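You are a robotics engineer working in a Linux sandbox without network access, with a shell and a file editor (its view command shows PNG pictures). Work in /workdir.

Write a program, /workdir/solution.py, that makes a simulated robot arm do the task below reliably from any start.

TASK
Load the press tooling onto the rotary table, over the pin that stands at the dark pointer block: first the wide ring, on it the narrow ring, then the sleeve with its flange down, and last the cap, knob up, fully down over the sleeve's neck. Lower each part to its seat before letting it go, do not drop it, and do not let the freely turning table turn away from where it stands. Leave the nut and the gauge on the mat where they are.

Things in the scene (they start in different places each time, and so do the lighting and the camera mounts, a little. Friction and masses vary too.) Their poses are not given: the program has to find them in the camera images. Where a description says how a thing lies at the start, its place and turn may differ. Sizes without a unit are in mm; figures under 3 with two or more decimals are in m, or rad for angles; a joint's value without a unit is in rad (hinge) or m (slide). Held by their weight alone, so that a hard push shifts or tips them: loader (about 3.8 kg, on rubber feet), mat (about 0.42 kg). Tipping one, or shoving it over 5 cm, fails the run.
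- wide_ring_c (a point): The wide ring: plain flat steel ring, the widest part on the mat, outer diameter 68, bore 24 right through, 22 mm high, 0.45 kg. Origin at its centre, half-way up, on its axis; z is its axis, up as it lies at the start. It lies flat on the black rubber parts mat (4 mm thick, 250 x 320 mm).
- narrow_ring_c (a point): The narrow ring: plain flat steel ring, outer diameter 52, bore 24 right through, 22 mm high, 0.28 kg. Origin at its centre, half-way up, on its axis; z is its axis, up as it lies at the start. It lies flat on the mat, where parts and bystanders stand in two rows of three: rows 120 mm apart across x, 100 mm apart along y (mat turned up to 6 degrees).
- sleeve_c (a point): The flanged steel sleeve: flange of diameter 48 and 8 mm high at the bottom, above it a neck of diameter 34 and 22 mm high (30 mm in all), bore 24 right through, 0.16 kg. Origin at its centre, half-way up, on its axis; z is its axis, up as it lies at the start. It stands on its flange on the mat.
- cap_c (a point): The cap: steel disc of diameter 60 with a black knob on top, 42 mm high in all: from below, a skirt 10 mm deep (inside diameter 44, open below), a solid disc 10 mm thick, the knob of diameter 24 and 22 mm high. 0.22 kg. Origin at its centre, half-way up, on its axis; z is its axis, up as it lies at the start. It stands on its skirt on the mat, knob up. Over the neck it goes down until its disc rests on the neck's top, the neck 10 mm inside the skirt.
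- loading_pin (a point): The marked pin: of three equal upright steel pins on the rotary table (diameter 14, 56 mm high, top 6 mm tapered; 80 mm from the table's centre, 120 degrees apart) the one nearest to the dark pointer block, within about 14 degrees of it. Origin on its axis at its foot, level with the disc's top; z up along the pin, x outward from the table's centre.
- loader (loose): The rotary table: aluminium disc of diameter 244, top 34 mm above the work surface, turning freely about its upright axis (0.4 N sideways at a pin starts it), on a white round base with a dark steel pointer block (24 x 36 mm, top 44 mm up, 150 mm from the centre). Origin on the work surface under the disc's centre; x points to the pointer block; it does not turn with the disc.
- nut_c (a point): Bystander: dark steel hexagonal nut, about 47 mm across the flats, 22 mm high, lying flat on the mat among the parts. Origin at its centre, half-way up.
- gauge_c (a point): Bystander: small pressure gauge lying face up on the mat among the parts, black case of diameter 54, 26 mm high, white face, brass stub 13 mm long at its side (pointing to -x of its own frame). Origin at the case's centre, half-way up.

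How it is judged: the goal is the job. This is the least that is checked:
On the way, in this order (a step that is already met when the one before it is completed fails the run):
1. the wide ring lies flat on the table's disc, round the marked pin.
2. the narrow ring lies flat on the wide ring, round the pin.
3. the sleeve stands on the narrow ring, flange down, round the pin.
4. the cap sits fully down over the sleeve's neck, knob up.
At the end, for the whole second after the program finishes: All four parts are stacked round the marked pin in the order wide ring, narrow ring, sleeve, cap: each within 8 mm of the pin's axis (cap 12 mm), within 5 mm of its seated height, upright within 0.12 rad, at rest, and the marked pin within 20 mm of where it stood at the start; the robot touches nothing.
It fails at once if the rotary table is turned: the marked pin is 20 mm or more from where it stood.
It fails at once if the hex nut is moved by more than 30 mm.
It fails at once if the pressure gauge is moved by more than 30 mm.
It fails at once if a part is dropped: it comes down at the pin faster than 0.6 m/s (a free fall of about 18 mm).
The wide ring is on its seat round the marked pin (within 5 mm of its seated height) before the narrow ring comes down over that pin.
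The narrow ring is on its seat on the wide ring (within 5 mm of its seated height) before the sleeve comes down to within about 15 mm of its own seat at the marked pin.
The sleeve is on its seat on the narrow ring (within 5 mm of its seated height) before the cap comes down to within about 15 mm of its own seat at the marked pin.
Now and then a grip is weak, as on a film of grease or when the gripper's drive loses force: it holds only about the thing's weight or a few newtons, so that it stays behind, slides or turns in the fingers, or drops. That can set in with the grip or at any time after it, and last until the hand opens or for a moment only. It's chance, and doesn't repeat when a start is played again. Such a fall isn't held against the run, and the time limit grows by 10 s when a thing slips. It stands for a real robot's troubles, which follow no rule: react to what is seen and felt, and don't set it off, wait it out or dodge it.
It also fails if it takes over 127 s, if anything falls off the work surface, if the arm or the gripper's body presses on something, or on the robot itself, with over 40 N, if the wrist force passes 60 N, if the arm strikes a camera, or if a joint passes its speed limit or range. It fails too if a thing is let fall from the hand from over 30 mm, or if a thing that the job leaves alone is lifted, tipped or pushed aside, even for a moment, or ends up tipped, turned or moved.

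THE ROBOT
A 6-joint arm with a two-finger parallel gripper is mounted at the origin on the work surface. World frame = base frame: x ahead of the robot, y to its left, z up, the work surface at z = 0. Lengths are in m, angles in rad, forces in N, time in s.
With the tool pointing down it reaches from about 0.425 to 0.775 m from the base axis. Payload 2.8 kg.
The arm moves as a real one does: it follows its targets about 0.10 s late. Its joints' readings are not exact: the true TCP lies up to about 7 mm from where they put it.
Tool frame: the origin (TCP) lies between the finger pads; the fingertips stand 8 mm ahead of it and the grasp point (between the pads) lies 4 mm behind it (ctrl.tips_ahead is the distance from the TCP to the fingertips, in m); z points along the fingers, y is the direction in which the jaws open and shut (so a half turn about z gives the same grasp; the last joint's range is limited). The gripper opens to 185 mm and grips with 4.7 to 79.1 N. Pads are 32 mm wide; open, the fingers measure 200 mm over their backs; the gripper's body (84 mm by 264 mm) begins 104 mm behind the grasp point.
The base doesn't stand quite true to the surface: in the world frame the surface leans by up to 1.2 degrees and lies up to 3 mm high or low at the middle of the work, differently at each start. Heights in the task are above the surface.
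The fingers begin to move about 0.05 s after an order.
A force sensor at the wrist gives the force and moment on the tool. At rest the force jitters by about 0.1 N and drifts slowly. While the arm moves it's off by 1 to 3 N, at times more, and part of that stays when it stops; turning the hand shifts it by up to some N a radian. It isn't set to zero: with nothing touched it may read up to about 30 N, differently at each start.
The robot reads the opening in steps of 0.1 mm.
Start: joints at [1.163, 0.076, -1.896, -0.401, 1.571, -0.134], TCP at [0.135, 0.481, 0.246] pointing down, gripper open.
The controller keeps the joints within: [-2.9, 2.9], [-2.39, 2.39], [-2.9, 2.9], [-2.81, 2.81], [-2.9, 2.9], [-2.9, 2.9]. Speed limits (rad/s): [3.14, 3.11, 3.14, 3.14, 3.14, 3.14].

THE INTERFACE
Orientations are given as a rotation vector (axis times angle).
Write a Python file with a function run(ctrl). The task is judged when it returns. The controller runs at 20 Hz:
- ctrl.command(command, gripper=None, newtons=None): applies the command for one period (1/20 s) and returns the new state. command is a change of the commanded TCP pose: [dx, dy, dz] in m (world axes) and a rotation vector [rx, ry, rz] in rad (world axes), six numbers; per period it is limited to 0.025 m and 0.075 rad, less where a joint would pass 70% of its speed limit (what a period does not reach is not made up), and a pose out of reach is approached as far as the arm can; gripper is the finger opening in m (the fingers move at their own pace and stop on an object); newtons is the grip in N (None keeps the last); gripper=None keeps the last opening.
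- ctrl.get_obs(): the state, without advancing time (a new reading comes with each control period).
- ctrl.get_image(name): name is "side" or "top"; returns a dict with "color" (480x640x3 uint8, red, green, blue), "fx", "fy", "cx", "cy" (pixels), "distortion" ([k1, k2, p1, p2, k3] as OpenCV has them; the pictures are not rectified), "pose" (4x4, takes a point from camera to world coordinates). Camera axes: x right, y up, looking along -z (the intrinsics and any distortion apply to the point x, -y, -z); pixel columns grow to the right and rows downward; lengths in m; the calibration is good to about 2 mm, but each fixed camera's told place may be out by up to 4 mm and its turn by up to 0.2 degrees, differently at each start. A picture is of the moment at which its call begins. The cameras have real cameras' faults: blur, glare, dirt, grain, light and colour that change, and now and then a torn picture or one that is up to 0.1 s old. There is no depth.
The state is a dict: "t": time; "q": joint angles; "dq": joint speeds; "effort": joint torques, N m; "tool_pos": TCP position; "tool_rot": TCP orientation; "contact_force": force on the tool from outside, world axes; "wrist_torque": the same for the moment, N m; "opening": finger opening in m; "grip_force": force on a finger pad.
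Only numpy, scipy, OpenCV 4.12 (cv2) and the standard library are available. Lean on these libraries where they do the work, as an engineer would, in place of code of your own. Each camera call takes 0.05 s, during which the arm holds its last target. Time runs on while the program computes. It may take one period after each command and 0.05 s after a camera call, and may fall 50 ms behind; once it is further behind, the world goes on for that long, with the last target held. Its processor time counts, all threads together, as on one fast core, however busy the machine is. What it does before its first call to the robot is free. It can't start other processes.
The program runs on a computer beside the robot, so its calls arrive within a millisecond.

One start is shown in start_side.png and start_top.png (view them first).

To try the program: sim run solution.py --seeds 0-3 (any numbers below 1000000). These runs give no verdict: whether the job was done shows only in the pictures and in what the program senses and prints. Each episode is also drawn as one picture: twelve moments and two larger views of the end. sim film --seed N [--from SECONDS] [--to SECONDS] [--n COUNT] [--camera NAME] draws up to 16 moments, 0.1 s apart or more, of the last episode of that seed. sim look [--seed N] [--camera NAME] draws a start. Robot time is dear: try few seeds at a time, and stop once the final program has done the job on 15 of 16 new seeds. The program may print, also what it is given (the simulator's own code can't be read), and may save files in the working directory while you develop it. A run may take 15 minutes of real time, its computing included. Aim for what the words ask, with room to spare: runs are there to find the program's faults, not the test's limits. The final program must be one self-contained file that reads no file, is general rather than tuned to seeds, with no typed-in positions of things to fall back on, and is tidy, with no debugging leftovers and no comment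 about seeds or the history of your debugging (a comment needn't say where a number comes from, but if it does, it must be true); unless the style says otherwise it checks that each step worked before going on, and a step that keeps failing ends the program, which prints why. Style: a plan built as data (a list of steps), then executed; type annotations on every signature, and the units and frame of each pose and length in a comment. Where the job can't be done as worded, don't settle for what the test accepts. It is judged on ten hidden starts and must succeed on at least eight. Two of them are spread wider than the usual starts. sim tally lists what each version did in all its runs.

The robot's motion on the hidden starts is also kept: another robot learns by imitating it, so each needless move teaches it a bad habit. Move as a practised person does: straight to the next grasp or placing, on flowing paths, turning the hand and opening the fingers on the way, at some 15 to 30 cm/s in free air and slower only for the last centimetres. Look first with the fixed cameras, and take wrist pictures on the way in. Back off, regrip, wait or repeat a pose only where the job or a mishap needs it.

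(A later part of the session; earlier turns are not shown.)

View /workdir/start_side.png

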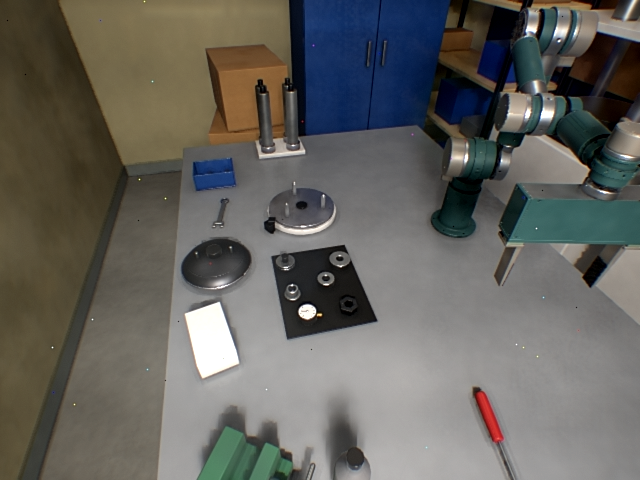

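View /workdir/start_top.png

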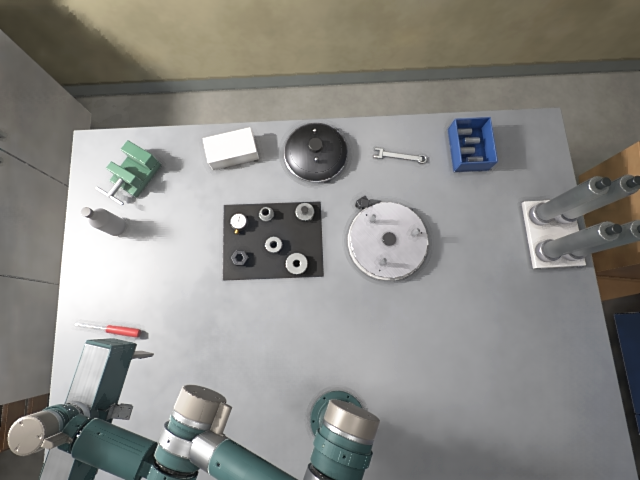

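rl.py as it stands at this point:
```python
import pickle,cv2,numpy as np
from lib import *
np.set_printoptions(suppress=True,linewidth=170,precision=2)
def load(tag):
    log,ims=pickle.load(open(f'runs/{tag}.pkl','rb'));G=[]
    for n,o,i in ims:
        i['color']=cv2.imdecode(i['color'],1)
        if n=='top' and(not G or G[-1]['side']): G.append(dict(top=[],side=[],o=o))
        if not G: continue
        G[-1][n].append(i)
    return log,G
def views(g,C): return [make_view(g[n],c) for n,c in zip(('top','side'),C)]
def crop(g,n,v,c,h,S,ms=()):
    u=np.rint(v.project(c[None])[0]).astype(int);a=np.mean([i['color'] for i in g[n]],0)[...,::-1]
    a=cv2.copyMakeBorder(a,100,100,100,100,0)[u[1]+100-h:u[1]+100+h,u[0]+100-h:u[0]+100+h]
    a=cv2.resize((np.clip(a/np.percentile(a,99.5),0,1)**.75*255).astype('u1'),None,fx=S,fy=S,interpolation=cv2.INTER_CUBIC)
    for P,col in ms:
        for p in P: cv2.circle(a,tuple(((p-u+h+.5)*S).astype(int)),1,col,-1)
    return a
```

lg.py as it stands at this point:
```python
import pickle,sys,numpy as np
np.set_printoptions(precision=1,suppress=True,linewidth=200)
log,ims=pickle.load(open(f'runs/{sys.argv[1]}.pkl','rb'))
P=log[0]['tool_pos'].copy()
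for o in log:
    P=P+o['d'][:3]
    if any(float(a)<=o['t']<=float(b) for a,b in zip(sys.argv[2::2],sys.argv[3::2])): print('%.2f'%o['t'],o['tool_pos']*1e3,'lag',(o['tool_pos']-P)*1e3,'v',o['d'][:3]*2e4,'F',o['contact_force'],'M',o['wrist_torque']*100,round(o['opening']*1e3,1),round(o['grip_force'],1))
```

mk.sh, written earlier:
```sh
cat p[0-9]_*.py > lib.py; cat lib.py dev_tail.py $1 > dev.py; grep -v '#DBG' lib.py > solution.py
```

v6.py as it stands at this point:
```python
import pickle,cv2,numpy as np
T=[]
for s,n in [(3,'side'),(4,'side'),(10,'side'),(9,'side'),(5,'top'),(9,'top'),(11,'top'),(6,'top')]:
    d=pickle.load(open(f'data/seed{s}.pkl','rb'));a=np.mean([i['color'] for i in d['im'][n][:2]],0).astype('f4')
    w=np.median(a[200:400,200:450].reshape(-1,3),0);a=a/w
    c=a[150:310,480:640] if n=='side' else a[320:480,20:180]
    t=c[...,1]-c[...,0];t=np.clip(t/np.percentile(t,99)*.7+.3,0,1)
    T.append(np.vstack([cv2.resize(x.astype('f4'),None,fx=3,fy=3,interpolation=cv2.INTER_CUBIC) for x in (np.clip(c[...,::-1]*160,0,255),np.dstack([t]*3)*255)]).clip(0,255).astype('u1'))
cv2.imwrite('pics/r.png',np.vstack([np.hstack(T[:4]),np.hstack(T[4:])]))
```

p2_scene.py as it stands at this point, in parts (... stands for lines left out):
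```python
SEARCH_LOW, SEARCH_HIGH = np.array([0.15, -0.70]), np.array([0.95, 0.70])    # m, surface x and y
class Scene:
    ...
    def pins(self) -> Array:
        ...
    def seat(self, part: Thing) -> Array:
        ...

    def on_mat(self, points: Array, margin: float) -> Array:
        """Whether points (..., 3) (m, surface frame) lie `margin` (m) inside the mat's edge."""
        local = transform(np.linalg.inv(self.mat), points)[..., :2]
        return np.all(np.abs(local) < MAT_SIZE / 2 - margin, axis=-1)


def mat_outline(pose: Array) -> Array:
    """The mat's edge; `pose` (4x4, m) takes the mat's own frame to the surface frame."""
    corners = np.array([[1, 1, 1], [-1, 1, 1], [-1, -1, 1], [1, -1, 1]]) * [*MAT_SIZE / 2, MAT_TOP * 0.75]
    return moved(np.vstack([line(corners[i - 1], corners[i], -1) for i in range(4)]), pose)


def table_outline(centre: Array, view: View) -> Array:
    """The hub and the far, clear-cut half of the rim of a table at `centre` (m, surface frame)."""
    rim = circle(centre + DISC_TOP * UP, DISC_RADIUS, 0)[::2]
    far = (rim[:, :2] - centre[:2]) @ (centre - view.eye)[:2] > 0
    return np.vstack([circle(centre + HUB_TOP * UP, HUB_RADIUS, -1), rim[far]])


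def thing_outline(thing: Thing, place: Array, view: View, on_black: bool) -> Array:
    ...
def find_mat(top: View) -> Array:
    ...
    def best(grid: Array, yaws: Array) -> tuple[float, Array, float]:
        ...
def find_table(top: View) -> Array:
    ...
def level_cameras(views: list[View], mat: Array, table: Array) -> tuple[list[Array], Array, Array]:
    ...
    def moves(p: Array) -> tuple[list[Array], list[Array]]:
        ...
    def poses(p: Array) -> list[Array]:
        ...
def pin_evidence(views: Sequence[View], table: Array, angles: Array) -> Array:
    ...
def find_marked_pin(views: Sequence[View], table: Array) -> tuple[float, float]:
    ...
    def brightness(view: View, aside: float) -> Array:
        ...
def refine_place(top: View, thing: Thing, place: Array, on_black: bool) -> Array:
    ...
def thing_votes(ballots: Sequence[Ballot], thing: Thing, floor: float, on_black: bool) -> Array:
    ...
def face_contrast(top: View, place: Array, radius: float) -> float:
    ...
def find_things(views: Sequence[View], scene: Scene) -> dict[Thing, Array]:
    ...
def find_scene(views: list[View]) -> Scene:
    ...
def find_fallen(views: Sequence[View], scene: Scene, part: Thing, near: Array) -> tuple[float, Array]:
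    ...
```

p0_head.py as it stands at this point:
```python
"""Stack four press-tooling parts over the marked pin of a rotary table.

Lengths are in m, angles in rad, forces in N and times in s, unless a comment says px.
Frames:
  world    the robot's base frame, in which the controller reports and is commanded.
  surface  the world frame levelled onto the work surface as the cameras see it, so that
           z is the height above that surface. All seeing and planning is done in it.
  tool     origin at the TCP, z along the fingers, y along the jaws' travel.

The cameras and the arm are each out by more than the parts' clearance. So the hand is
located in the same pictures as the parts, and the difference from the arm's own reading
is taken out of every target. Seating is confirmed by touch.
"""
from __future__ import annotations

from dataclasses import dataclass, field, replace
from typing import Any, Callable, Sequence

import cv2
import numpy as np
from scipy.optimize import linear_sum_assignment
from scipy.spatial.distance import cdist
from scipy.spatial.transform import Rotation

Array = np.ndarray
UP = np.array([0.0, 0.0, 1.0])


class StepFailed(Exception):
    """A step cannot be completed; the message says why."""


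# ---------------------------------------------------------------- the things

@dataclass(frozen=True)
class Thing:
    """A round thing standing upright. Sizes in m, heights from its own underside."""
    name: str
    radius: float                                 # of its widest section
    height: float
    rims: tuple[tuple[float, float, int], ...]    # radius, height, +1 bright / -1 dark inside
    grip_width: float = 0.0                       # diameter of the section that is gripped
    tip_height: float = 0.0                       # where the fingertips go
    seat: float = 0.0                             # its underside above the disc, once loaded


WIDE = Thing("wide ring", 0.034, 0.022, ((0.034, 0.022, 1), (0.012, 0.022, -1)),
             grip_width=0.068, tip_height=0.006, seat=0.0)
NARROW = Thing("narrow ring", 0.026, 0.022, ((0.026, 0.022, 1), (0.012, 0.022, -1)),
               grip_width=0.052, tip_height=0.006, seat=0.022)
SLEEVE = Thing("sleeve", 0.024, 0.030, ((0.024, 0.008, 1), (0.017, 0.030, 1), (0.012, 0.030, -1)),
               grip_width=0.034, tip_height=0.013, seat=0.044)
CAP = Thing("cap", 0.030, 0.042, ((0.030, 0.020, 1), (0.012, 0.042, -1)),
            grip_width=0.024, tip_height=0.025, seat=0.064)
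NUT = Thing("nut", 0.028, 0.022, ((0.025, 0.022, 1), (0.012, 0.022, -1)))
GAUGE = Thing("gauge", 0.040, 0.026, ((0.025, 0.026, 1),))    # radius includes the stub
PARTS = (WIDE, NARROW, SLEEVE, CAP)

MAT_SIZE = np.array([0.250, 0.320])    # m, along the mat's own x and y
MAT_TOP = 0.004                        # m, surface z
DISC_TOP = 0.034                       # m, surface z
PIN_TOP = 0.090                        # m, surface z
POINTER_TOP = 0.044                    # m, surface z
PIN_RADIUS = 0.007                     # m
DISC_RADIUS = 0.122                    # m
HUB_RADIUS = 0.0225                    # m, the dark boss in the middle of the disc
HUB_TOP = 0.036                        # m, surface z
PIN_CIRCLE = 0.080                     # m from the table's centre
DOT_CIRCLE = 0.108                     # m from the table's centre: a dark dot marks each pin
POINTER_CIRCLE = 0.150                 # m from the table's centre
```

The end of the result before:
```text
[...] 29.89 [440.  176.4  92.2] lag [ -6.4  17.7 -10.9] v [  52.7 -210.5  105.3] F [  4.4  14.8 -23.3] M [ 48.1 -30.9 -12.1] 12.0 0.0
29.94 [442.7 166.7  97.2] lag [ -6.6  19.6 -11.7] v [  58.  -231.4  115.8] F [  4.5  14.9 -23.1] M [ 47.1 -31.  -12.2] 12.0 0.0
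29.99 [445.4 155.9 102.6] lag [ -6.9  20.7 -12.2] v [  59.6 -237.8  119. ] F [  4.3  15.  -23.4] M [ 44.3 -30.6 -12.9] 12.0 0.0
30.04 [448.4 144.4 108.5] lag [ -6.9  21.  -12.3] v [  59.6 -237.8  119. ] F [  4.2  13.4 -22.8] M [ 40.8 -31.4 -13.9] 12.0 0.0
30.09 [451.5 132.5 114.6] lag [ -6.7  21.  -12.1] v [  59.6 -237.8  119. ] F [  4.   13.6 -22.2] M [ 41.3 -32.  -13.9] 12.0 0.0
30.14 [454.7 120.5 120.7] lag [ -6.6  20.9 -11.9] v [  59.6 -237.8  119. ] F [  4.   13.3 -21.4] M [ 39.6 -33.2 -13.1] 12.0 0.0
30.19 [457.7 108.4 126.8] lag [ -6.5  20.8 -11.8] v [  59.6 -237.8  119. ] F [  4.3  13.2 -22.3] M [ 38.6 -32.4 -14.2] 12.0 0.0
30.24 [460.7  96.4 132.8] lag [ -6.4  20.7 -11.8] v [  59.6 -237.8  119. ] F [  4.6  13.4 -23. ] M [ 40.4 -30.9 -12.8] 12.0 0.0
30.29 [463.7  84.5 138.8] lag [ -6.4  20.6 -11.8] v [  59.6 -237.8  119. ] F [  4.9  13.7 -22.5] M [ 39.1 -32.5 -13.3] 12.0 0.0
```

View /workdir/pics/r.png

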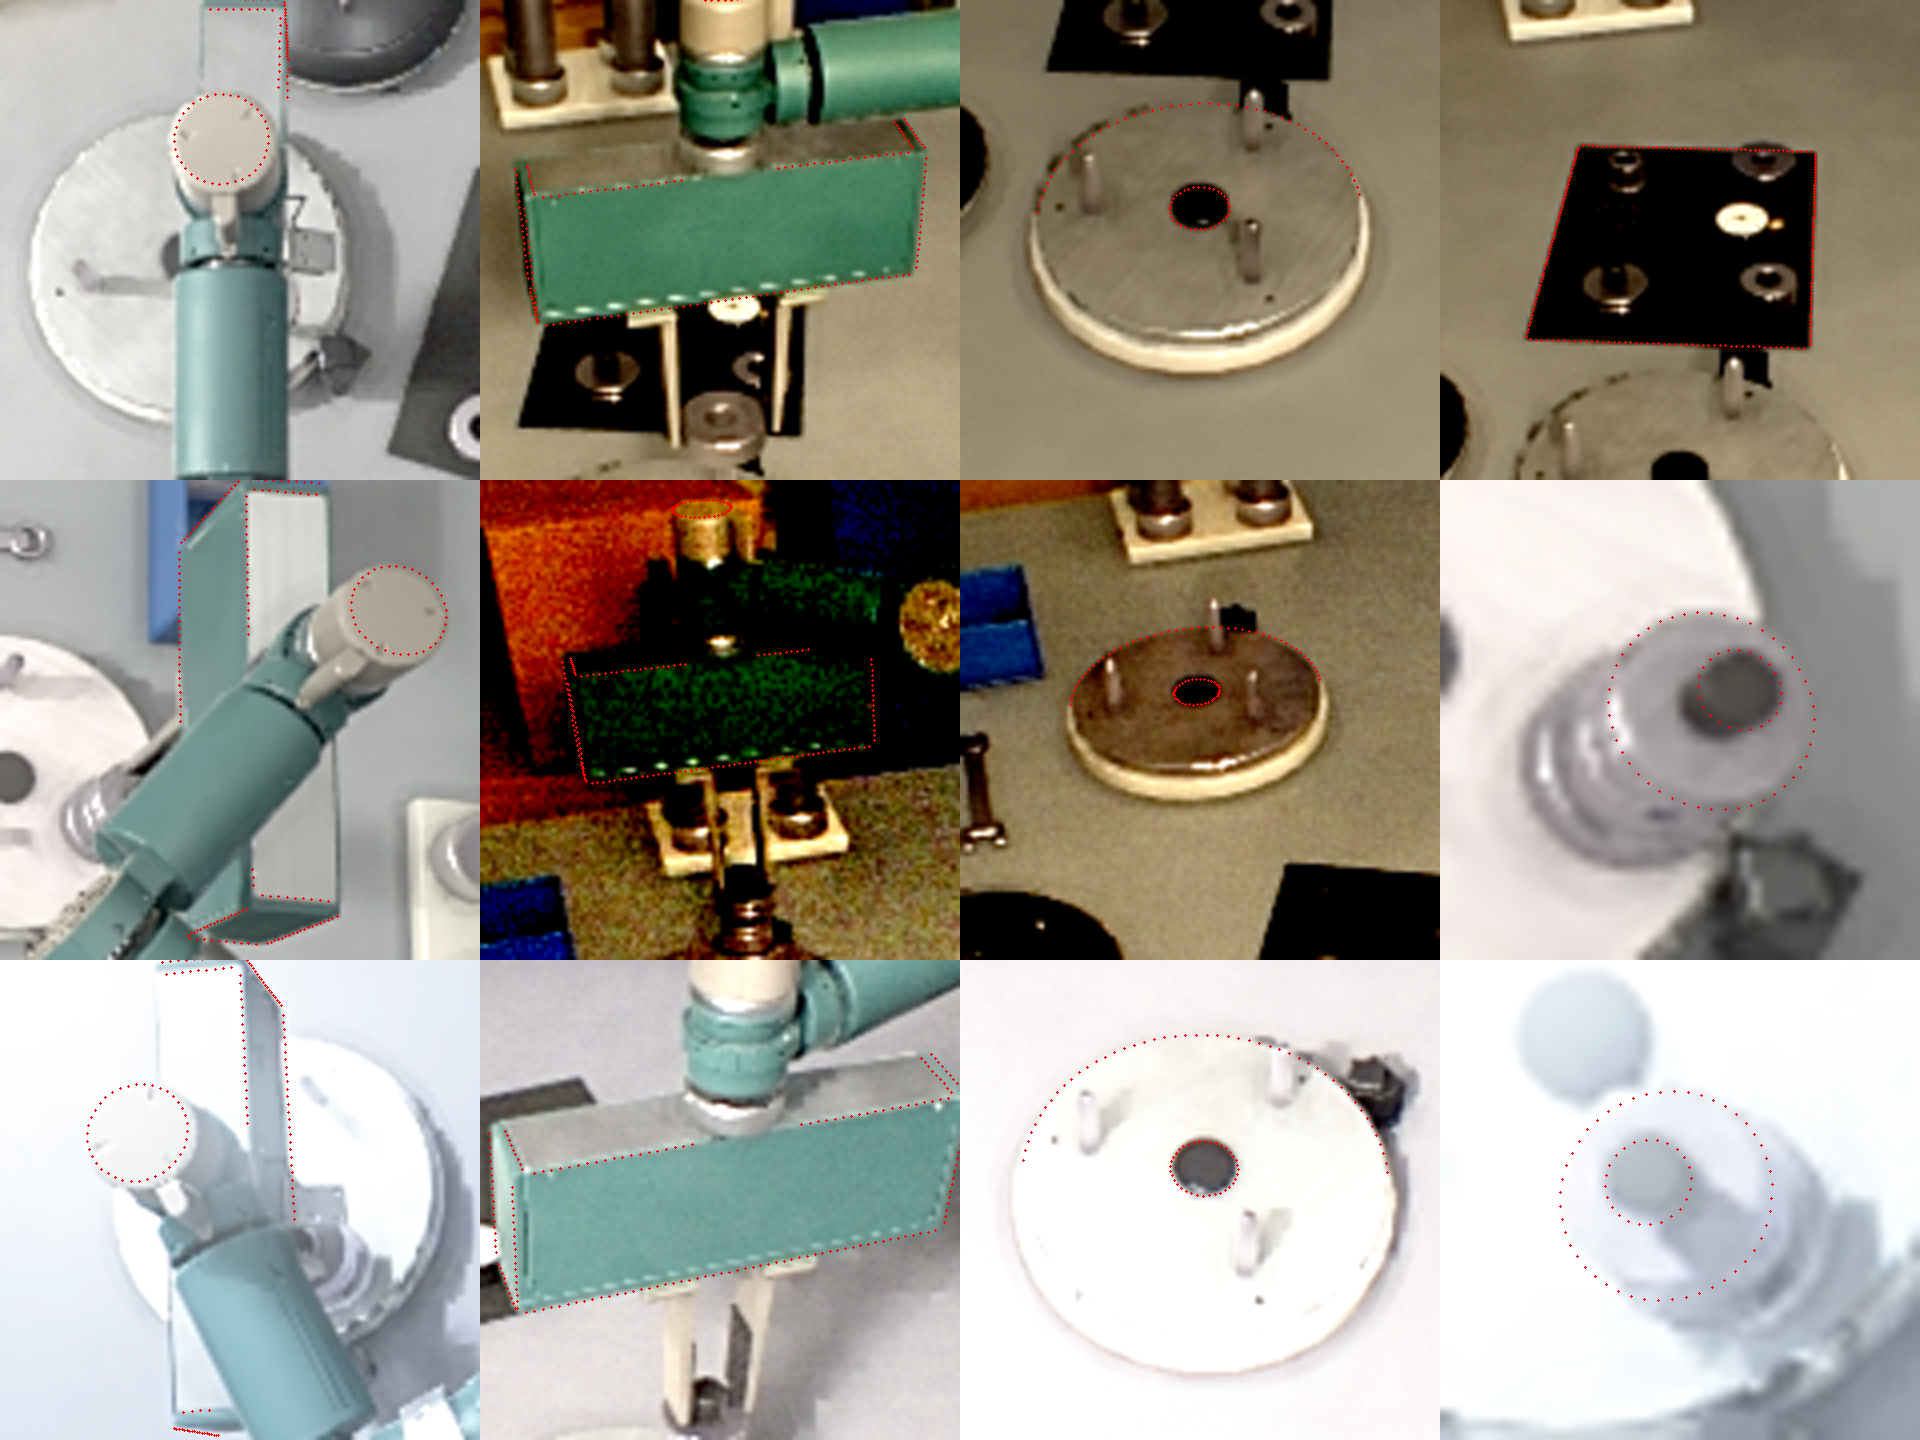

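```bash
cd /workdir; cat > t2.py <<'E'
from rl import *
import sys,io,contextlib
def prof(v,part,place,dzs):
    out=[]
    for dz in dzs:
        o=thing_outline(part,place+dz*UP,v,False);P=v.project(o[:,:3]);al=v.project(o[:,:3]+.001*o[:,3:6])-P;n=al[:,::-1]*[1,-1]/np.linalg.norm(al,axis=1,keepdims=True)
        out.append(np.abs((sample(E,P[None])[0]*n).sum(1)).mean())
    return np.array(out)
T=[]
for tag in sys.argv[1:]:
    log,G=load(tag)
    with contextlib.redirect_stdout(io.StringIO()): sc=find_scene(views(G[0],[np.eye(4)]*2))
    row=[]
    for g in G[1:]:
        o=g['o'];part=[p for p in PARTS if abs(p.grip_width-o['opening'])<.004 and o['grip_force']>1]
        if not part: continue
        part=part[0];V=views(g,sc.corrections);H=sc.corrections[0]@make_pose(o['tool_rot'],o['tool_pos'],0*UP);h=find_hand(V,H,o['q'][0])
        if h is None: h=H
        pl=h[:3,3]-(part.tip_height+.008)*UP;E=edge_field(V[1].grey);dz=np.arange(-.016,.0161,.001);p=prof(V[1],part,pl,dz)
        print(tag,'%.1f'%o['t'],part.name,(pl*1e3).round(),'best dz',round(dz[p.argmax()]*1e3),'%.2f'%p.max(),p[::2])
        row.append(crop(g,'side',V[1],pl+.015*UP,20,5,[(V[1].project(thing_outline(part,pl,V[1],0)[::2,:3]),(0,0,255))]))
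    T.append(np.hstack((row+[row[0]*0]*9)[:9]))
cv2.imwrite('pics/r.png',np.vstack(T))
E
python3 t2.py 2267674 2267087 2267586 2267569; python3 lg.py 2267087 6.2 9.3 | cut -c1-200 | awk 'NR%2==0'
```

View /workdir/pics/r.png

```text
2267674 7.9 wide ring [ 591. -203.  101.] best dz 0 0.43 [0.43 0.4  0.35 0.32 0.29 0.31 0.35 0.41 0.43 0.42 0.39 0.36 0.31 0.29 0.31 0.33 0.32]
2267674 9.7 wide ring [ 588. -203.   30.] best dz 6 0.37 [0.33 0.28 0.24 0.26 0.28 0.29 0.31 0.34 0.36 0.35 0.35 0.37 0.36 0.31 0.28 0.27 0.27]
2267674 17.8 narrow ring [ 588. -204.   55.] best dz 8 0.39 [0.33 0.32 0.26 0.22 0.26 0.33 0.37 0.33 0.27 0.25 0.28 0.35 0.39 0.38 0.36 0.33 0.32]
2267674 25.4 sleeve [ 588. -204.   77.] best dz 3 0.42 [0.28 0.32 0.33 0.31 0.3  0.32 0.33 0.36 0.37 0.42 0.41 0.36 0.31 0.3  0.33 0.38 0.39]
2267087 9.0 wide ring [529.  81. 103.] best dz -5 0.36 [0.28 0.28 0.28 0.3  0.33 0.36 0.34 0.29 0.3  0.33 0.34 0.34 0.33 0.32 0.32 0.32 0.3 ]
2267586 8.3 wide ring [ 573. -392.   91.] best dz -7 0.38 [0.28 0.31 0.33 0.37 0.38 0.37 0.31 0.24 0.22 0.21 0.24 0.25 0.26 0.25 0.26 0.28 0.31]
2267586 10.1 wide ring [ 573. -388.   32.] best dz 7 0.36 [0.29 0.27 0.27 0.3  0.32 0.32 0.31 0.27 0.25 0.28 0.33 0.36 0.36 0.33 0.3  0.28 0.28]
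2267586 18.9 narrow ring [ 571. -387.   53.] best dz -16 0.37 [0.37 0.33 0.32 0.32 0.27 0.25 0.29 0.33 0.32 0.32 0.34 0.34 0.33 0.32 0.31 0.3  0.27]
2267586 26.3 sleeve [ 571. -389.   78.] best dz 1 0.40 [0.31 0.32 0.3  0.26 0.22 0.22 0.27 0.34 0.39 0.4  0.36 0.3  0.24 0.23 0.27 0.31 0.33]
2267586 34.3 cap [ 571. -387.   98.] best dz 0 0.36 [0.27 0.29 0.29 0.29 0.29 0.32 0.34 0.35 0.36 0.35 0.32 0.29 0.26 0.26 0.27 0.29 0.29]
2267569 9.4 wide ring [458. 281. 107.] best dz 0 0.36 [0.22 0.19 0.18 0.2  0.24 0.29 0.33 0.36 0.36 0.35 0.34 0.31 0.27 0.23 0.21 0.21 0.21]
2267569 11.1 wide ring [461. 281.  36.] best dz -8 0.32 [0.28 0.29 0.31 0.32 0.32 0.31 0.29 0.29 0.3  0.29 0.28 0.27 0.27 0.26 0.26 0.25 0.25]
2267569 18.6 narrow ring [461. 279.  57.] best dz -9 0.45 [0.4  0.41 0.42 0.44 0.44 0.42 0.41 0.4  0.38 0.33 0.29 0.3  0.32 0.33 0.34 0.33 0.3 ]
2267569 25.0 sleeve [461. 281.  78.] best dz 3 0.42 [0.32 0.32 0.33 0.34 0.32 0.33 0.36 0.37 0.38 0.42 0.42 0.39 0.35 0.29 0.23 0.22 0.23]
2267569 32.6 cap [460. 281.  99.] best dz 0 0.42 [0.3  0.3  0.29 0.29 0.3  0.34 0.38 0.41 0.42 0.4  0.36 0.31 0.26 0.22 0.21 0.21 0.22]
6.40 [ 410.5 -291.7   14.1] lag [ 0.2  0.6 -2.7] v [-0.4  0.1 29.1] F [ 6.  -0.3 -4. ] M [-9.6 -1.1 -1.9] 67.1 20.0
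6.50 [ 409.4 -290.7   15.7] lag [-0.7  1.5 -9.8] v [ -1.3   0.3 100.4] F [ 5.7  0.1 -6.2] M [ 3.2 -2.8 -5.2] 67.1 20.0
6.60 [ 408.  -289.3   23.7] lag [ -2.    2.9 -16.3] v [ -2.    0.4 159.1] F [ 6.4 -0.2 -5. ] M [-1.4 -9.1 -4.7] 67.1 20.0
6.70 [ 406.5 -287.9   37.7] lag [ -3.3   4.2 -22.5] v [ -2.8   0.6 217.3] F [ 5.7  0.9 -6.6] M [ 4.5 -3.3 -3.4] 67.1 20.0
6.80 [ 406.4 -287.8   58.3] lag [ -3.    4.2 -25.3] v [ -2.9   0.6 225.1] F [ 5.9  0.3 -6.3] M [ 3.2 -2.4 -4.5] 67.1 20.0
6.90 [ 407.4 -288.7   82.2] lag [ -1.9   3.1 -19.6] v [ -1.    4.1 167.2] F [ 6.   0.2 -4.2] M [ 2.5 -6.9 -4.6] 67.1 20.0
7.00 [ 407.9 -289.2  101.5] lag [ -2.9  -2.9 -13.6] v [ 21.9  74.1 124.1] F [ 5.9 -0.9 -3.3] M [-9.9 -3.4 -6. ] 67.1 20.0
7.10 [ 408.9 -284.2  114.4] lag [ -6.3 -12.  -10.8] v [ 50.7 163.1  92.5] F [ 5.5 -2.  -4.5] M [-26.1   6.2  -6. ] 67.1 20.0
7.20 [ 413.6 -270.3  124.2] lag [ -8.5 -19.9  -7.2] v [ 74.5 235.9  51.1] F [ 4.7 -1.4 -5. ] M [-10.7  14.7  -5.9] 67.1 20.0
7.30 [ 423.1 -250.1  132.5] lag [ -7.2 -25.8  -1.2] v [ 83.2 261.8  15.2] F [ 6.1 -1.3 -3.8] M [-13.9  -7.4  -4.8] 67.1 20.0
7.40 [ 431.7 -223.9  134.8] lag [ -7.  -25.8   0.9] v [ 83.5 262.2   0.8] F [ 5.9 -0.  -4.5] M [ 1.1 -4.9 -5.1] 67.1 20.0
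7.50 [ 439.2 -196.6  134. ] lag [ -7.8 -24.7  -0.1] v [ 83.5 262.2   0.8] F [ 6.8  0.2 -4.7] M [ 4.9 -3.2 -4.4] 67.1 20.0
7.60 [ 447.  -169.7  133.1] lag [ -8.4 -24.   -0.9] v [ 83.5 262.2   0.8] F [ 5.6 -0.1 -4.7] M [ 4.5 -2.2 -5.3] 67.1 20.0
7.70 [ 455.1 -143.4  133. ] lag [ -8.6 -24.   -1.2] v [ 83.5 262.2   0.8] F [ 5.8 -0.5 -4.9] M [ 2.7 -4.9 -3.6] 67.1 20.0
7.80 [ 462.6 -116.9  133. ] lag [ -9.5 -23.7  -1.3] v [ 83.5 262.2   0.8] F [ 5.8 -1.5 -4.5] M [ 0.6 -8.4 -4.9] 67.1 20.0
7.90 [469.9 -90.4 133.4] lag [-10.6 -23.4  -0.9] v [ 83.5 262.2   0.8] F [ 4.8 -0.3 -4. ] M [ 5.3  3.6 -6.1] 67.1 20.0
8.00 [478.8 -64.6 134.2] lag [-10.  -23.8  -0.2] v [ 83.5 262.2   0.8] F [ 5.6 -0.2 -4.6] M [ 1.3 -4.  -5. ] 67.1 20.0
8.10 [487.2 -38.6 134.3] lag [-10.  -24.   -0.1] v [ 83.5 262.2   0.8] F [ 6.1 -0.  -4.6] M [ 2.5 -4.  -4.8] 67.1 20.0
8.20 [495.5 -12.5 134.3] lag [-10.  -24.2  -0.1] v [ 83.6 262.2  -1.3] F [ 5.  -0.4 -4.9] M [ 1.1 -2.9 -5.6] 67.1 20.0
8.30 [503.9  13.5 134.3] lag [ -9.6 -23.2   0.5] v [ 76.7 240.2  -8.2] F [ 5.3  0.5 -3.6] M [ 6.5 -4.3 -3.7] 67.1 20.0
8.40 [511.8  37.8 133.7] lag [ -8.  -18.8   1.3] v [ 59.  184.3 -15.6] F [ 5.9 -0.  -4.1] M [15.6 -8.5 -4.1] 67.1 20.0
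8.50 [518.1  57.3 132.3] lag [ -6.3 -13.5   2. ] v [ 41.1 127.8 -23.9] F [ 6.4  1.2 -4.4] M [17.2 -7.9 -4. ] 67.1 20.0
8.60 [522.6  70.8 129.9] lag [-4.4 -8.1  3. ] v [ 21.4  65.6 -36.6] F [ 6.5  1.4 -4.1] M [ 15.7 -12.   -6.2] 67.1 20.0
8.70 [524.6  78.3 125.6] lag [-2.9 -1.8  4.3] v [  0.9  -0.2 -68.3] F [ 5.9  1.7 -4.7] M [21.4 -0.5 -4.1] 67.1 20.0
8.80 [528.1  79.8 121.7] lag [ 0.5 -0.3  6.2] v [  0.6  -0.1 -43.4] F [ 6.3  0.5 -4.1] M [  6.  -14.6  -4.8] 67.1 20.0
8.90 [528.9  79.7 117. ] lag [ 1.3 -0.5  2.2] v [0. 0. 0.] F [ 6.2  0.  -5.7] M [ 1.9 -6.6 -4.7] 67.1 20.0
9.00 [527.8  79.6 114.9] lag [ 0.2 -0.5  0.1] v [0. 0. 0.] F [ 5.9  0.1 -5.3] M [ 3.2  2.  -5.3] 67.1 20.0
9.30 [528.4  80.  115.1] lag [0.  0.9 4.3] v [  0.6  -0.2 -50. ] F [ 5.3  0.4 -3.9] M [ 4.9  3.6 -3.8] 67.1 20.0
```

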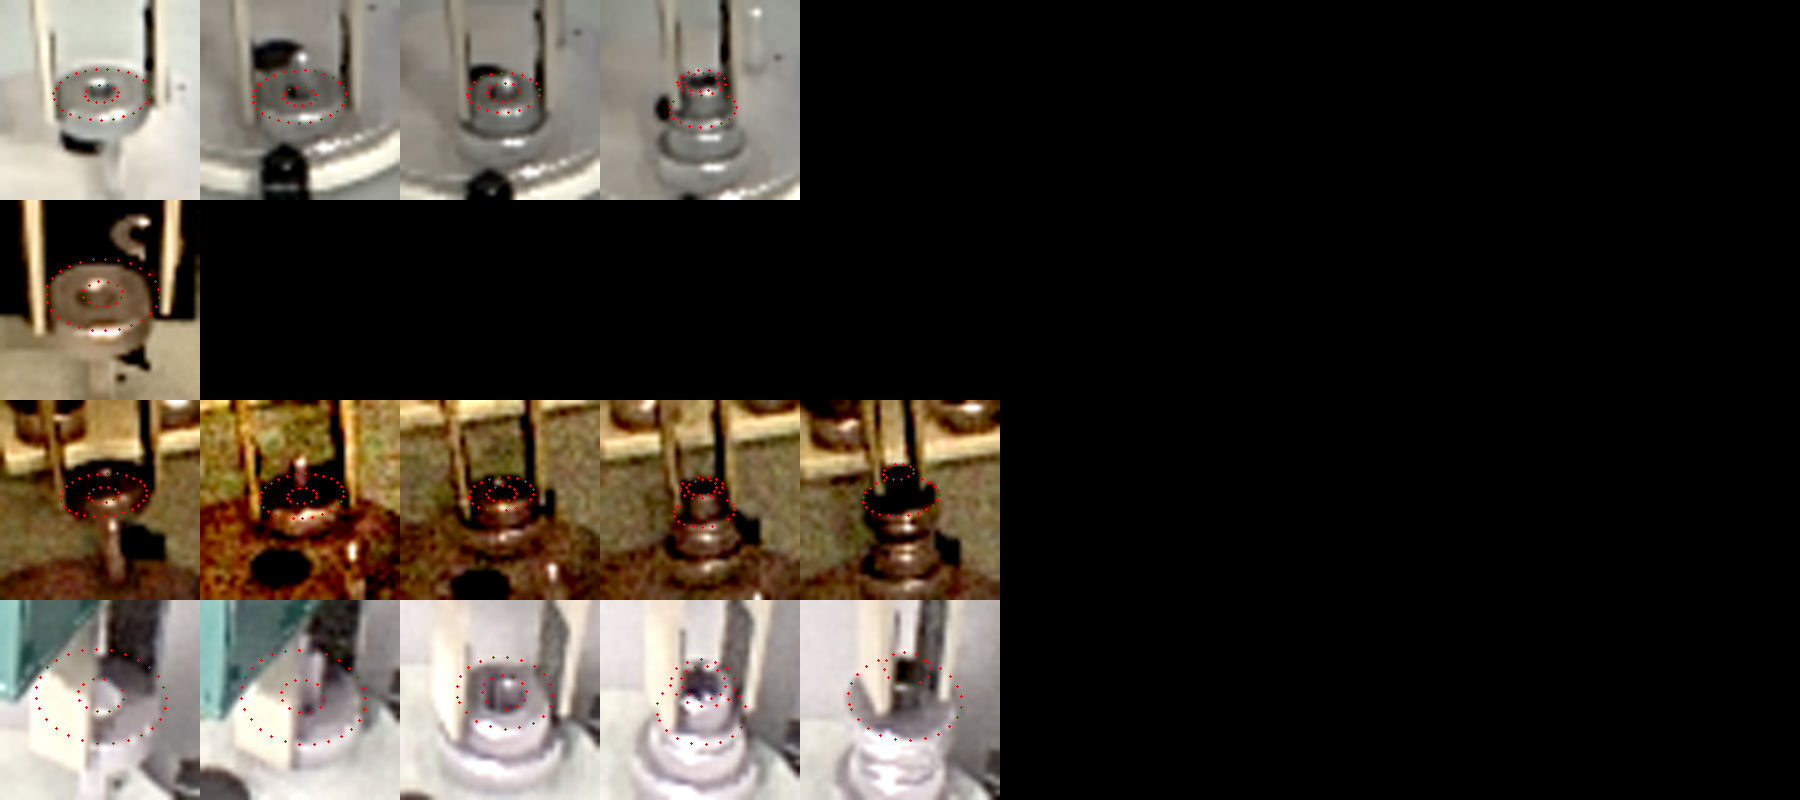

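```bash
cd /workdir; cat > t3.py <<'E'
from rl import *
import io,contextlib,lib
def tri(V,ofn):
    c=np.zeros(3)
    for r in(2,1):
        M=[match(v,moved(ofn(v),make_pose(0*UP,c,0*UP)),r) for v in V];c=c+solve(M,lambda p:[make_pose(0*UP,p,0*UP)]*2,np.full(3,.02))
    return c*1e3
for s in range(12):
    d=pickle.load(open(f'data/seed{s}.pkl','rb'));g={n:d['im'][n][:4] for n in d['im']}
    with contextlib.redirect_stdout(io.StringIO()): sc=find_scene(views(g,[np.eye(4)]*2))
    V=views(g,sc.corrections)
    dz=np.arange(-.008,.008,.00025);ev=[]
    sp=cv2.GaussianBlur(V[1].grey,(0,0),1.8)-cv2.GaussianBlur(V[1].grey,(0,0),.7);D=sc.table+(sc.pins()-sc.table)*[1.35,1.35,1]
    for z in dz:
        P=V[0].eye+(D-V[0].eye)*(1-z/(V[0].eye[2]-.034));ev.append(sample(sp,V[1].project(P[None])).sum())
    print(s,'mat y %.2f'%sc.mat[1,3],'z of gauge/wide/narrow/cap',np.array([tri(V,lambda v:thing_outline(t,sc.places[t],v,True))[2] for t in(GAUGE,WIDE,NARROW,CAP)]).round(1),'hub',tri(V,lambda v:circle(sc.table+HUB_TOP*UP,HUB_RADIUS,-1)).round(1),'dots z %.1f'%(dz[np.argmax(ev)]*1e3))
E
python3 t3.py
```

```text
0 mat y 0.29 z of gauge/wide/narrow/cap [ 0.3  0.7  0.1 -0.2] hub [ 0.3 -0.1  0.9] dots z 0.0
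1 mat y -0.11 z of gauge/wide/narrow/cap [ 1.2 -2.  -0.8 -2.4] hub [-0.4 -0.3  1.7] dots z 0.8
2 mat y 0.15 z of gauge/wide/narrow/cap [ 1.7  0.1 -0.4 -0.7] hub [-0.5 -0.   2.8] dots z 2.3
3 mat y -0.21 z of gauge/wide/narrow/cap [ 0.4 -6.3 -2.2 -0.1] hub [-0.2 -1.2  2.3] dots z 1.8
4 mat y 0.12 z of gauge/wide/narrow/cap [ 1.1 -0.7 -0.9 -1.5] hub [-0.4 -0.2  2.3] dots z 3.8
5 mat y -0.13 z of gauge/wide/narrow/cap [ 1.4 -2.3 -0.5 -0.3] hub [-0.8 -1.5  0.3] dots z 3.0
6 mat y 0.26 z of gauge/wide/narrow/cap [ 0.6  0.  -1.  -0.1] hub [ 0.1 -0.1  1.6] dots z 3.5
7 mat y -0.18 z of gauge/wide/narrow/cap [ 1.5  0.2 -0.2 -0.1] hub [ 0.  -0.4  1.6] dots z 2.5
8 mat y 0.21 z of gauge/wide/narrow/cap [ 0.3 -0.1 -0.  -0.9] hub [-0.1 -0.2  2. ] dots z 2.5
9 mat y -0.08 z of gauge/wide/narrow/cap [ 1.5 -1.2 -0.3 -0.5] hub [-0.7 -0.7  1.9] dots z 5.3
10 mat y 0.18 z of gauge/wide/narrow/cap [ 1.4 -0.3 -1.4  0.3] hub [ 0.2 -1.   0.4] dots z 2.0
11 mat y 0.24 z of gauge/wide/narrow/cap [ 2.   0.4 -0.1 -0.3] hub [-0.1 -0.6 -0. ] dots z 2.3
```

```bash
cd /workdir; python3 - <<'E'
s=open('p2_scene.py').read()
s=s.replace('''def mat_outline(pose: Array) -> Array:
    """The mat's edge; `pose` (4x4, m) takes the mat's own frame to the surface frame."""
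    corners = np.array([[1, 1, 1], [-1, 1, 1], [-1, -1, 1], [1, -1, 1]]) * [*MAT_SIZE / 2, MAT_TOP * 0.75]''','''def mat_outline(pose: Array) -> Array:
    """The mat's edge; `pose` (4x4, m) takes the mat's own frame to the surface frame."""
    corners = np.array([[1, 1, 1], [-1, 1, 1], [-1, -1, 1], [1, -1, 1]]) * [*MAT_SIZE / 2, MAT_TOP / 2]''')
s=s.replace("rim = circle(centre + DISC_TOP * UP, DISC_RADIUS, 0)[::2]","rim = circle(centre + DISC_TOP * UP, DISC_RADIUS - DISC_CHAMFER, 0)[::3]")
open('p2_scene.py','w').write(s)
s=open('p0_head.py').read()
s=s.replace("HUB_RADIUS =","DISC_CHAMFER = 0.0015                  # m\nHUB_RADIUS =").replace("HUB_TOP = 0.036 ","HUB_TOP = 0.035 ")
open('p0_head.py','w').write(s)
E
sh mk.sh; python3 t3.py
cat > ex2_tail.py <<'E'

def _run(r):
    import json
    cv2.setNumThreads(1)
    scene=find_scene(take_views(r,4,[np.eye(4)]*2)); job=run.job=Job(Arm(r,scene.corrections),scene); a=job.arm
    def down(z):
        f=a.force()
        while (a.forces[-1]-f)[2]<4 and a.target()[2]>z-.012: a.command(-.0007*UP if a.target()[2]<z+.008 else -.003*UP,a.yaw)
        p=a.place(); a.command((p-a.target())[2]*UP,a.yaw); return p
    g=ground_grid([.35,-.45],[.72,.45],.01); rr=np.linalg.norm(g,axis=2)
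    free=(rr>.46)&(rr<.68)&~scene.on_mat(g,-.05)&(np.linalg.norm(g-scene.table,axis=2)>.21)&(g[...,0]<.66)
    truth={}
    old=scene.places[WIDE].copy()
    for k,part in enumerate(PARTS):
        if (k+int(scene.mat[1,3]>0))%2: spot=scene.table+.075*heading(scene.pin_angle+np.pi/3*(1 if k<2 else -1))+DISC_TOP*UP
        else:
            d=np.where(free,np.linalg.norm(g-(scene.table+scene.mat[:3,3])/2,axis=2),9); spot=g[np.unravel_index(d.argmin(),d.shape)]; free&=np.linalg.norm(g-spot,axis=2)>.11
        reach_for(job,part); grip(job,part); yaw=choose_yaw(job,part,spot); e=job.tcp_for(spot,yaw)
        a.follow(arch(a.target(),e+.02*UP,.14,.03,.03),yaw); a.hold(3); down(e[2]); a.hold(2); a.sight_hand(a.look(1))
        p=a.place()+tool_rotation(yaw).apply(job.in_hand); print('SEATMISS',round((p-spot)[2]*1e3,1)); p[2]=spot[2]
        if abs(a.state['opening']-part.grip_width)<.005: truth[part.name]=p.tolist()
        a.hold(4,part.grip_width+.02); scene.places[part]=p
    a.follow(arch(a.target(),old+.025*UP,.13,.02,.03),np.pi/2); a.hold(3,.04); a.sight_hand(a.look(2)); p=down(.012); print('TIP true-z at believed',((p-.012*UP)*1e3).round(1))
    a.follow(arch(a.target(),.48*heading(1.15)+.2*UP,.21,.05,.005),np.pi/2); a.hold(4); a.look(3); print('TRUTH',json.dumps(truth))
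EXTRA=None
E
sh mk.sh ex2_tail.py; sim run dev.py --seeds 3,5,9,6 | grep  "seed\|TIP\|TRUTH\|SEAT\|saved\|rror\|Mishap" | tee ex2.txt
```

```text
0 mat y 0.29 z of gauge/wide/narrow/cap [-0.8 -0.3 -0.9 -1.2] hub [0.2 0.1 0.3] dots z -1.5
1 mat y -0.11 z of gauge/wide/narrow/cap [ 0.1 -2.9 -2.  -3.4] hub [-0.4 -0.3  1.1] dots z 0.5
2 mat y 0.15 z of gauge/wide/narrow/cap [ 0.7 -1.  -1.4 -1.8] hub [-0.5  0.5  2.7] dots z 0.5
3 mat y -0.21 z of gauge/wide/narrow/cap [-0.7 -7.3 -3.4 -1.2] hub [-0.2 -0.9  1.9] dots z -0.5
4 mat y 0.12 z of gauge/wide/narrow/cap [ 0.  -1.6 -2.  -2.4] hub [-0.3 -0.1  1.4] dots z 2.8
5 mat y -0.13 z of gauge/wide/narrow/cap [ 0.3 -3.3 -1.6 -1.4] hub [-0.4 -1.1  0.2] dots z 1.8
6 mat y 0.26 z of gauge/wide/narrow/cap [-0.3 -1.  -2.1 -1.2] hub [-0.1  0.2  1.4] dots z 2.0
7 mat y -0.18 z of gauge/wide/narrow/cap [ 0.5 -1.  -1.2 -1.3] hub [-0.1 -0.3  1.1] dots z 1.0
8 mat y 0.21 z of gauge/wide/narrow/cap [-0.8 -1.2 -1.  -1.9] hub [-0.3  0.2  1.8] dots z 1.8
9 mat y -0.08 z of gauge/wide/narrow/cap [ 0.4 -2.2 -1.3 -1.6] hub [-0.6 -0.5  1.6] dots z 3.3
10 mat y 0.18 z of gauge/wide/narrow/cap [ 0.4 -1.2 -2.3 -0.7] hub [-0.1 -0.6  0.2] dots z 0.8
11 mat y 0.24 z of gauge/wide/narrow/cap [ 1.  -0.5 -1.2 -1.2] hub [-0.1 -0.2 -0.3] dots z 0.8
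seed 3: stopped at 38.17 s: the program stopped with an error, or used up its computing time (38.17 s, 0.67 s of it while the program computed)
        a.follow(arch(a.target(),.48*heading(1.15)+.2*UP,.21,.05,.005),np.pi/2); a.hold(4); a.look(3); print('TRUTH',json.dumps(truth))
        raise Mishap("the hand met something on its way")
    program.Mishap: the hand met something on its way
    SEATMISS 1.7
    SEATMISS 1.4
    SEATMISS 0.3
    SEATMISS 4.1
    TIP true-z at believed [ 412.3 -291.6   -7.4]
    saved 2270174
seed 5: stopped at 37.30 s: the program stopped with an error, or used up its computing time (37.3 s, 0.55 s of it while the program computed)
        a.follow(arch(a.target(),.48*heading(1.15)+.2*UP,.21,.05,.005),np.pi/2); a.hold(4); a.look(3); print('TRUTH',json.dumps(truth))
        raise Mishap("the hand met something on its way")
    program.Mishap: the hand met something on its way
    SEATMISS -0.9
    SEATMISS -0.3
    SEATMISS -1.2
    SEATMISS 0.3
    TIP true-z at believed [ 452.1 -248.4   -5.1]
    saved 2270101
seed 9: stopped at 34.41 s: the program stopped with an error, or used up its computing time (34.41 s, 0.66 s of it while the program computed)
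        a.follow(arch(a.target(),.48*heading(1.15)+.2*UP,.21,.05,.005),np.pi/2); a.hold(4); a.look(3); print('TRUTH',json.dumps(truth))
        raise Mishap("the hand met something on its way")
    program.Mishap: the hand met something on its way
    SEATMISS -0.6
    SEATMISS -0.6
    SEATMISS 0.4
    SEATMISS -0.5
    TIP true-z at believed [ 484.5 -183.8   -5.7]
    saved 2270104
seed 6: stopped at 35.95 s: the program stopped with an error, or used up its computing time (35.95 s, 0.7 s of it while the program computed)
        a.follow(arch(a.target(),.48*heading(1.15)+.2*UP,.21,.05,.005),np.pi/2); a.hold(4); a.look(3); print('TRUTH',json.dumps(truth))
        raise Mishap("the hand met something on its way")
    program.Mishap: the hand met something on its way
    SEATMISS -2.3
    SEATMISS -0.1
    SEATMISS -2.3
    SEATMISS -1.1
    TIP true-z at believed [558.6 338.5  -3.9]
    saved 2270063
seed 3 drawn, picture: /workdir/pics/film_22_3.png
seed 5 drawn, picture: /workdir/pics/film_22_5.png
seed 6 drawn, picture: /workdir/pics/film_22_6.png
seed 9 drawn, picture: /workdir/pics/film_22_9.png
```

```bash
cd /workdir; python3 lg.py 2270101 35.3 38 | cut -c1-200
```

```bash
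cd /workdir; sim film --seed 5 --from 35 --to 37.3 --n 4 --camera side
```

```text
35.30 [ 454.1 -253.5   86. ] lag [ 2.2 -1.6 24.4] v [   0.4    4.5 -217.9] F [  2.5 -16.2  -1.7] M [-94.  -22.2  55.6] 44.0 0.0
35.35 [ 453.9 -253.4   75.9] lag [ 2.  -1.6 23.9] v [   0.3    3.9 -192.4] F [  2.5 -15.8  -2.2] M [-97.8 -22.3  58. ] 44.0 0.0
35.40 [ 453.2 -252.9   65. ] lag [ 1.3 -1.3 21.1] v [   0.3    3.3 -162.5] F [  2.4 -15.7  -2.7] M [-94.7 -24.   57.2] 44.0 0.0
35.45 [ 452.5 -252.3   54.7] lag [ 0.6 -0.9 17.4] v [   0.2    2.7 -133.2] F [  2.6 -15.9  -3.6] M [-92.7 -22.6  56.3] 44.0 0.0
35.50 [ 451.9 -251.9   45.9] lag [-0.  -0.6 13.8] v [   0.2    2.1 -103. ] F [  2.6 -16.3  -4.6] M [-91.7 -22.1  59. ] 44.0 0.0
35.55 [ 451.6 -251.7   39. ] lag [-0.3 -0.4 10.6] v [  0.1   1.5 -73.4] F [  2.  -16.9  -4.1] M [-97.1 -18.7  58.9] 44.0 0.0
35.60 [ 451.5 -251.6   33.9] lag [-0.4 -0.4  7.2] v [  0.1   0.7 -33.8] F [  1.8 -16.5  -4.2] M [-95.6 -23.1  58.3] 44.0 0.0
35.65 [ 451.5 -251.6   30.6] lag [-0.4 -0.4  5.2] v [  0.    0.6 -26.9] F [  2.  -16.5  -4.2] M [-96.6 -22.2  59.7] 44.0 0.0
35.70 [ 451.8 -251.8   28.8] lag [-0.2 -0.6  3.4] v [0. 0. 0.] F [  2.1 -16.3  -3.2] M [-94.3 -21.1  58.9] 44.0 0.0
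35.75 [ 451.9 -251.9   27.9] lag [-0.  -0.7  2.5] v [0. 0. 0.] F [  2.2 -16.   -3.5] M [-93.5 -21.5  57.3] 41.6 0.0
35.80 [ 452.1 -252.    27.7] lag [ 0.1 -0.8  2.3] v [0. 0. 0.] F [  2.1 -16.1  -3.3] M [-93.5 -22.   56.4] 40.6 0.0
36.05 [ 452.1 -252.    27.2] lag [ 0.1 -0.9  4.8] v [  0.2   1.2 -60. ] F [  2.2 -15.9  -2.9] M [-91.3 -20.4  57.3] 40.1 0.0
36.10 [ 452.4 -252.3   26.4] lag [ 0.5 -1.2  7. ] v [  0.2   1.2 -60. ] F [  2.7 -16.2  -2. ] M [-95.6 -23.2  56.9] 40.1 0.0
36.15 [ 452.6 -252.3   24.1] lag [ 0.7 -1.2  7.7] v [  0.2   1.2 -60. ] F [  2.7 -16.3  -2.6] M [-95.9 -24.7  57.1] 40.1 0.0
36.20 [ 452.4 -251.8   20.6] lag [ 0.4 -0.9  7.2] v [  0.2   1.2 -60. ] F [  2.7 -16.5  -2.7] M [-95.9 -22.9  60.4] 40.1 0.0
36.25 [ 451.9 -251.3   16.8] lag [-0.1 -0.3  4.1] v [  0.    0.3 -14. ] F [  2.5 -16.2  -3.2] M [-93.6 -23.7  57.9] 40.1 0.0
36.30 [ 451.2 -250.6   13.6] lag [-0.7  0.4  1.6] v [  0.    0.3 -14. ] F [  2.1 -16.2  -3.5] M [-96.3 -17.4  58.9] 40.1 0.0
36.35 [ 451.1 -250.1   11.8] lag [-0.9  0.8  0.5] v [  0.    0.3 -14. ] F [  2.1 -16.4  -3.7] M [-96.  -21.4  58.4] 40.1 0.0
36.40 [ 451.3 -250.2   11.3] lag [-0.6  0.7  0.7] v [  0.    0.3 -14. ] F [  2.2 -16.5  -3.1] M [-96.6 -20.8  60.2] 40.1 0.0
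36.45 [ 451.8 -250.4   11.2] lag [-0.2  0.5  1.3] v [  0.    0.3 -14. ] F [  2.5 -16.4  -2.7] M [-96.3 -24.   59.9] 40.1 0.0
36.50 [ 452.1 -250.6   11. ] lag [0.1 0.3 1.8] v [  0.    0.3 -14. ] F [  2.5 -16.5  -2.9] M [-96.6 -25.6  58.9] 40.1 0.0
36.55 [ 452.3 -250.7   10.6] lag [0.3 0.2 2.2] v [  0.    0.3 -14. ] F [  2.3 -16.6  -3. ] M [-97.8 -23.4  59. ] 40.1 0.0
36.60 [ 452.4 -250.7   10.1] lag [0.5 0.2 2.3] v [  0.    0.3 -14. ] F [  2.2 -16.7  -2.9] M [-96.2 -23.2  59.4] 40.1 0.0
36.65 [ 452.5 -250.7    9.4] lag [0.5 0.2 2.3] v [  0.    0.3 -14. ] F [  2.4 -16.4  -3.1] M [-96.  -23.5  57. ] 40.1 0.0
36.70 [ 452.3 -250.6    8.6] lag [0.3 0.3 2.2] v [  0.    0.3 -14. ] F [  2.4 -16.3  -2.8] M [-95.7 -22.6  59.6] 40.1 0.0
36.75 [ 452.2 -250.4    7.7] lag [0.2 0.4 2.1] v [  0.    0.3 -14. ] F [  2.  -16.4  -3.2] M [-96.7 -21.7  59.3] 40.1 0.0
36.80 [ 452.1 -250.4    7. ] lag [0.1 0.4 2. ] v [  0.    0.3 -14. ] F [  2.  -16.8  -3. ] M [-96.8 -23.1  58.5] 40.1 0.0
36.85 [ 452.1 -250.4    6.3] lag [0.1 0.5 2. ] v [  0.    0.3 -14. ] F [  2.2 -16.5  -3.1] M [-94.7 -21.4  58. ] 40.1 0.0
36.90 [ 452.2 -250.4    5.6] lag [0.2 0.4 2. ] v [  0.    0.3 -14. ] F [  1.8 -16.4  -3. ] M [-96.  -20.2  56.5] 40.1 0.0
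36.95 [ 452.2 -250.4    4.9] lag [0.2 0.4 2. ] v [  0.    0.3 -14. ] F [  2.1 -16.6  -3.1] M [-96.7 -21.5  58.5] 40.1 0.0
37.00 [ 452.2 -250.3    4.2] lag [0.2 0.4 2. ] v [  0.    0.3 -14. ] F [  2.3 -16.4  -3.2] M [-95.9 -24.8  57.4] 40.1 0.0
37.05 [ 452.2 -250.3    3.4] lag [0.2 0.4 2. ] v [  0.    0.3 -14. ] F [  2.1 -16.6  -2.9] M [-95.5 -21.5  58.7] 40.1 0.0
37.10 [ 452.2 -250.3    2.8] lag [0.2 0.4 2. ] v [  0.    0.3 -14. ] F [  1.1 -15.4   1. ] M [-73.3  10.8  56.7] 40.1 2.9
37.15 [ 452.4 -250.4    2.6] lag [ 0.4  0.4 -0.2] v [-0.1 -0.8 39.8] F [-10.   -8.   23.1] M [125.5 346.   43.8] 40.1 13.3
37.20 [ 452.3 -250.4    2.6] lag [ 0.4  0.4 -2.2] v [-0.1 -0.8 39.6] F [ -7.2 -10.4  17.2] M [ 60.9 260.8  47.7] 40.1 10.3
37.25 [ 452.4 -250.4    3. ] lag [ 0.1 -0.   2.3] v [  7.    9.1 -82. ] F [  2.  -16.5  -2. ] M [-96.3 -21.9  56.5] 40.1 0.0
37.30 [ 452.4 -250.3    2.8] lag [0.1 0.1 2.1] v [0. 0. 0.] F [  0.8 -17.3   3.2] M [-117.3   27.9   61.8] 40.1 3.2
```

```text
picture: /workdir/pics/part_0_5.png
```

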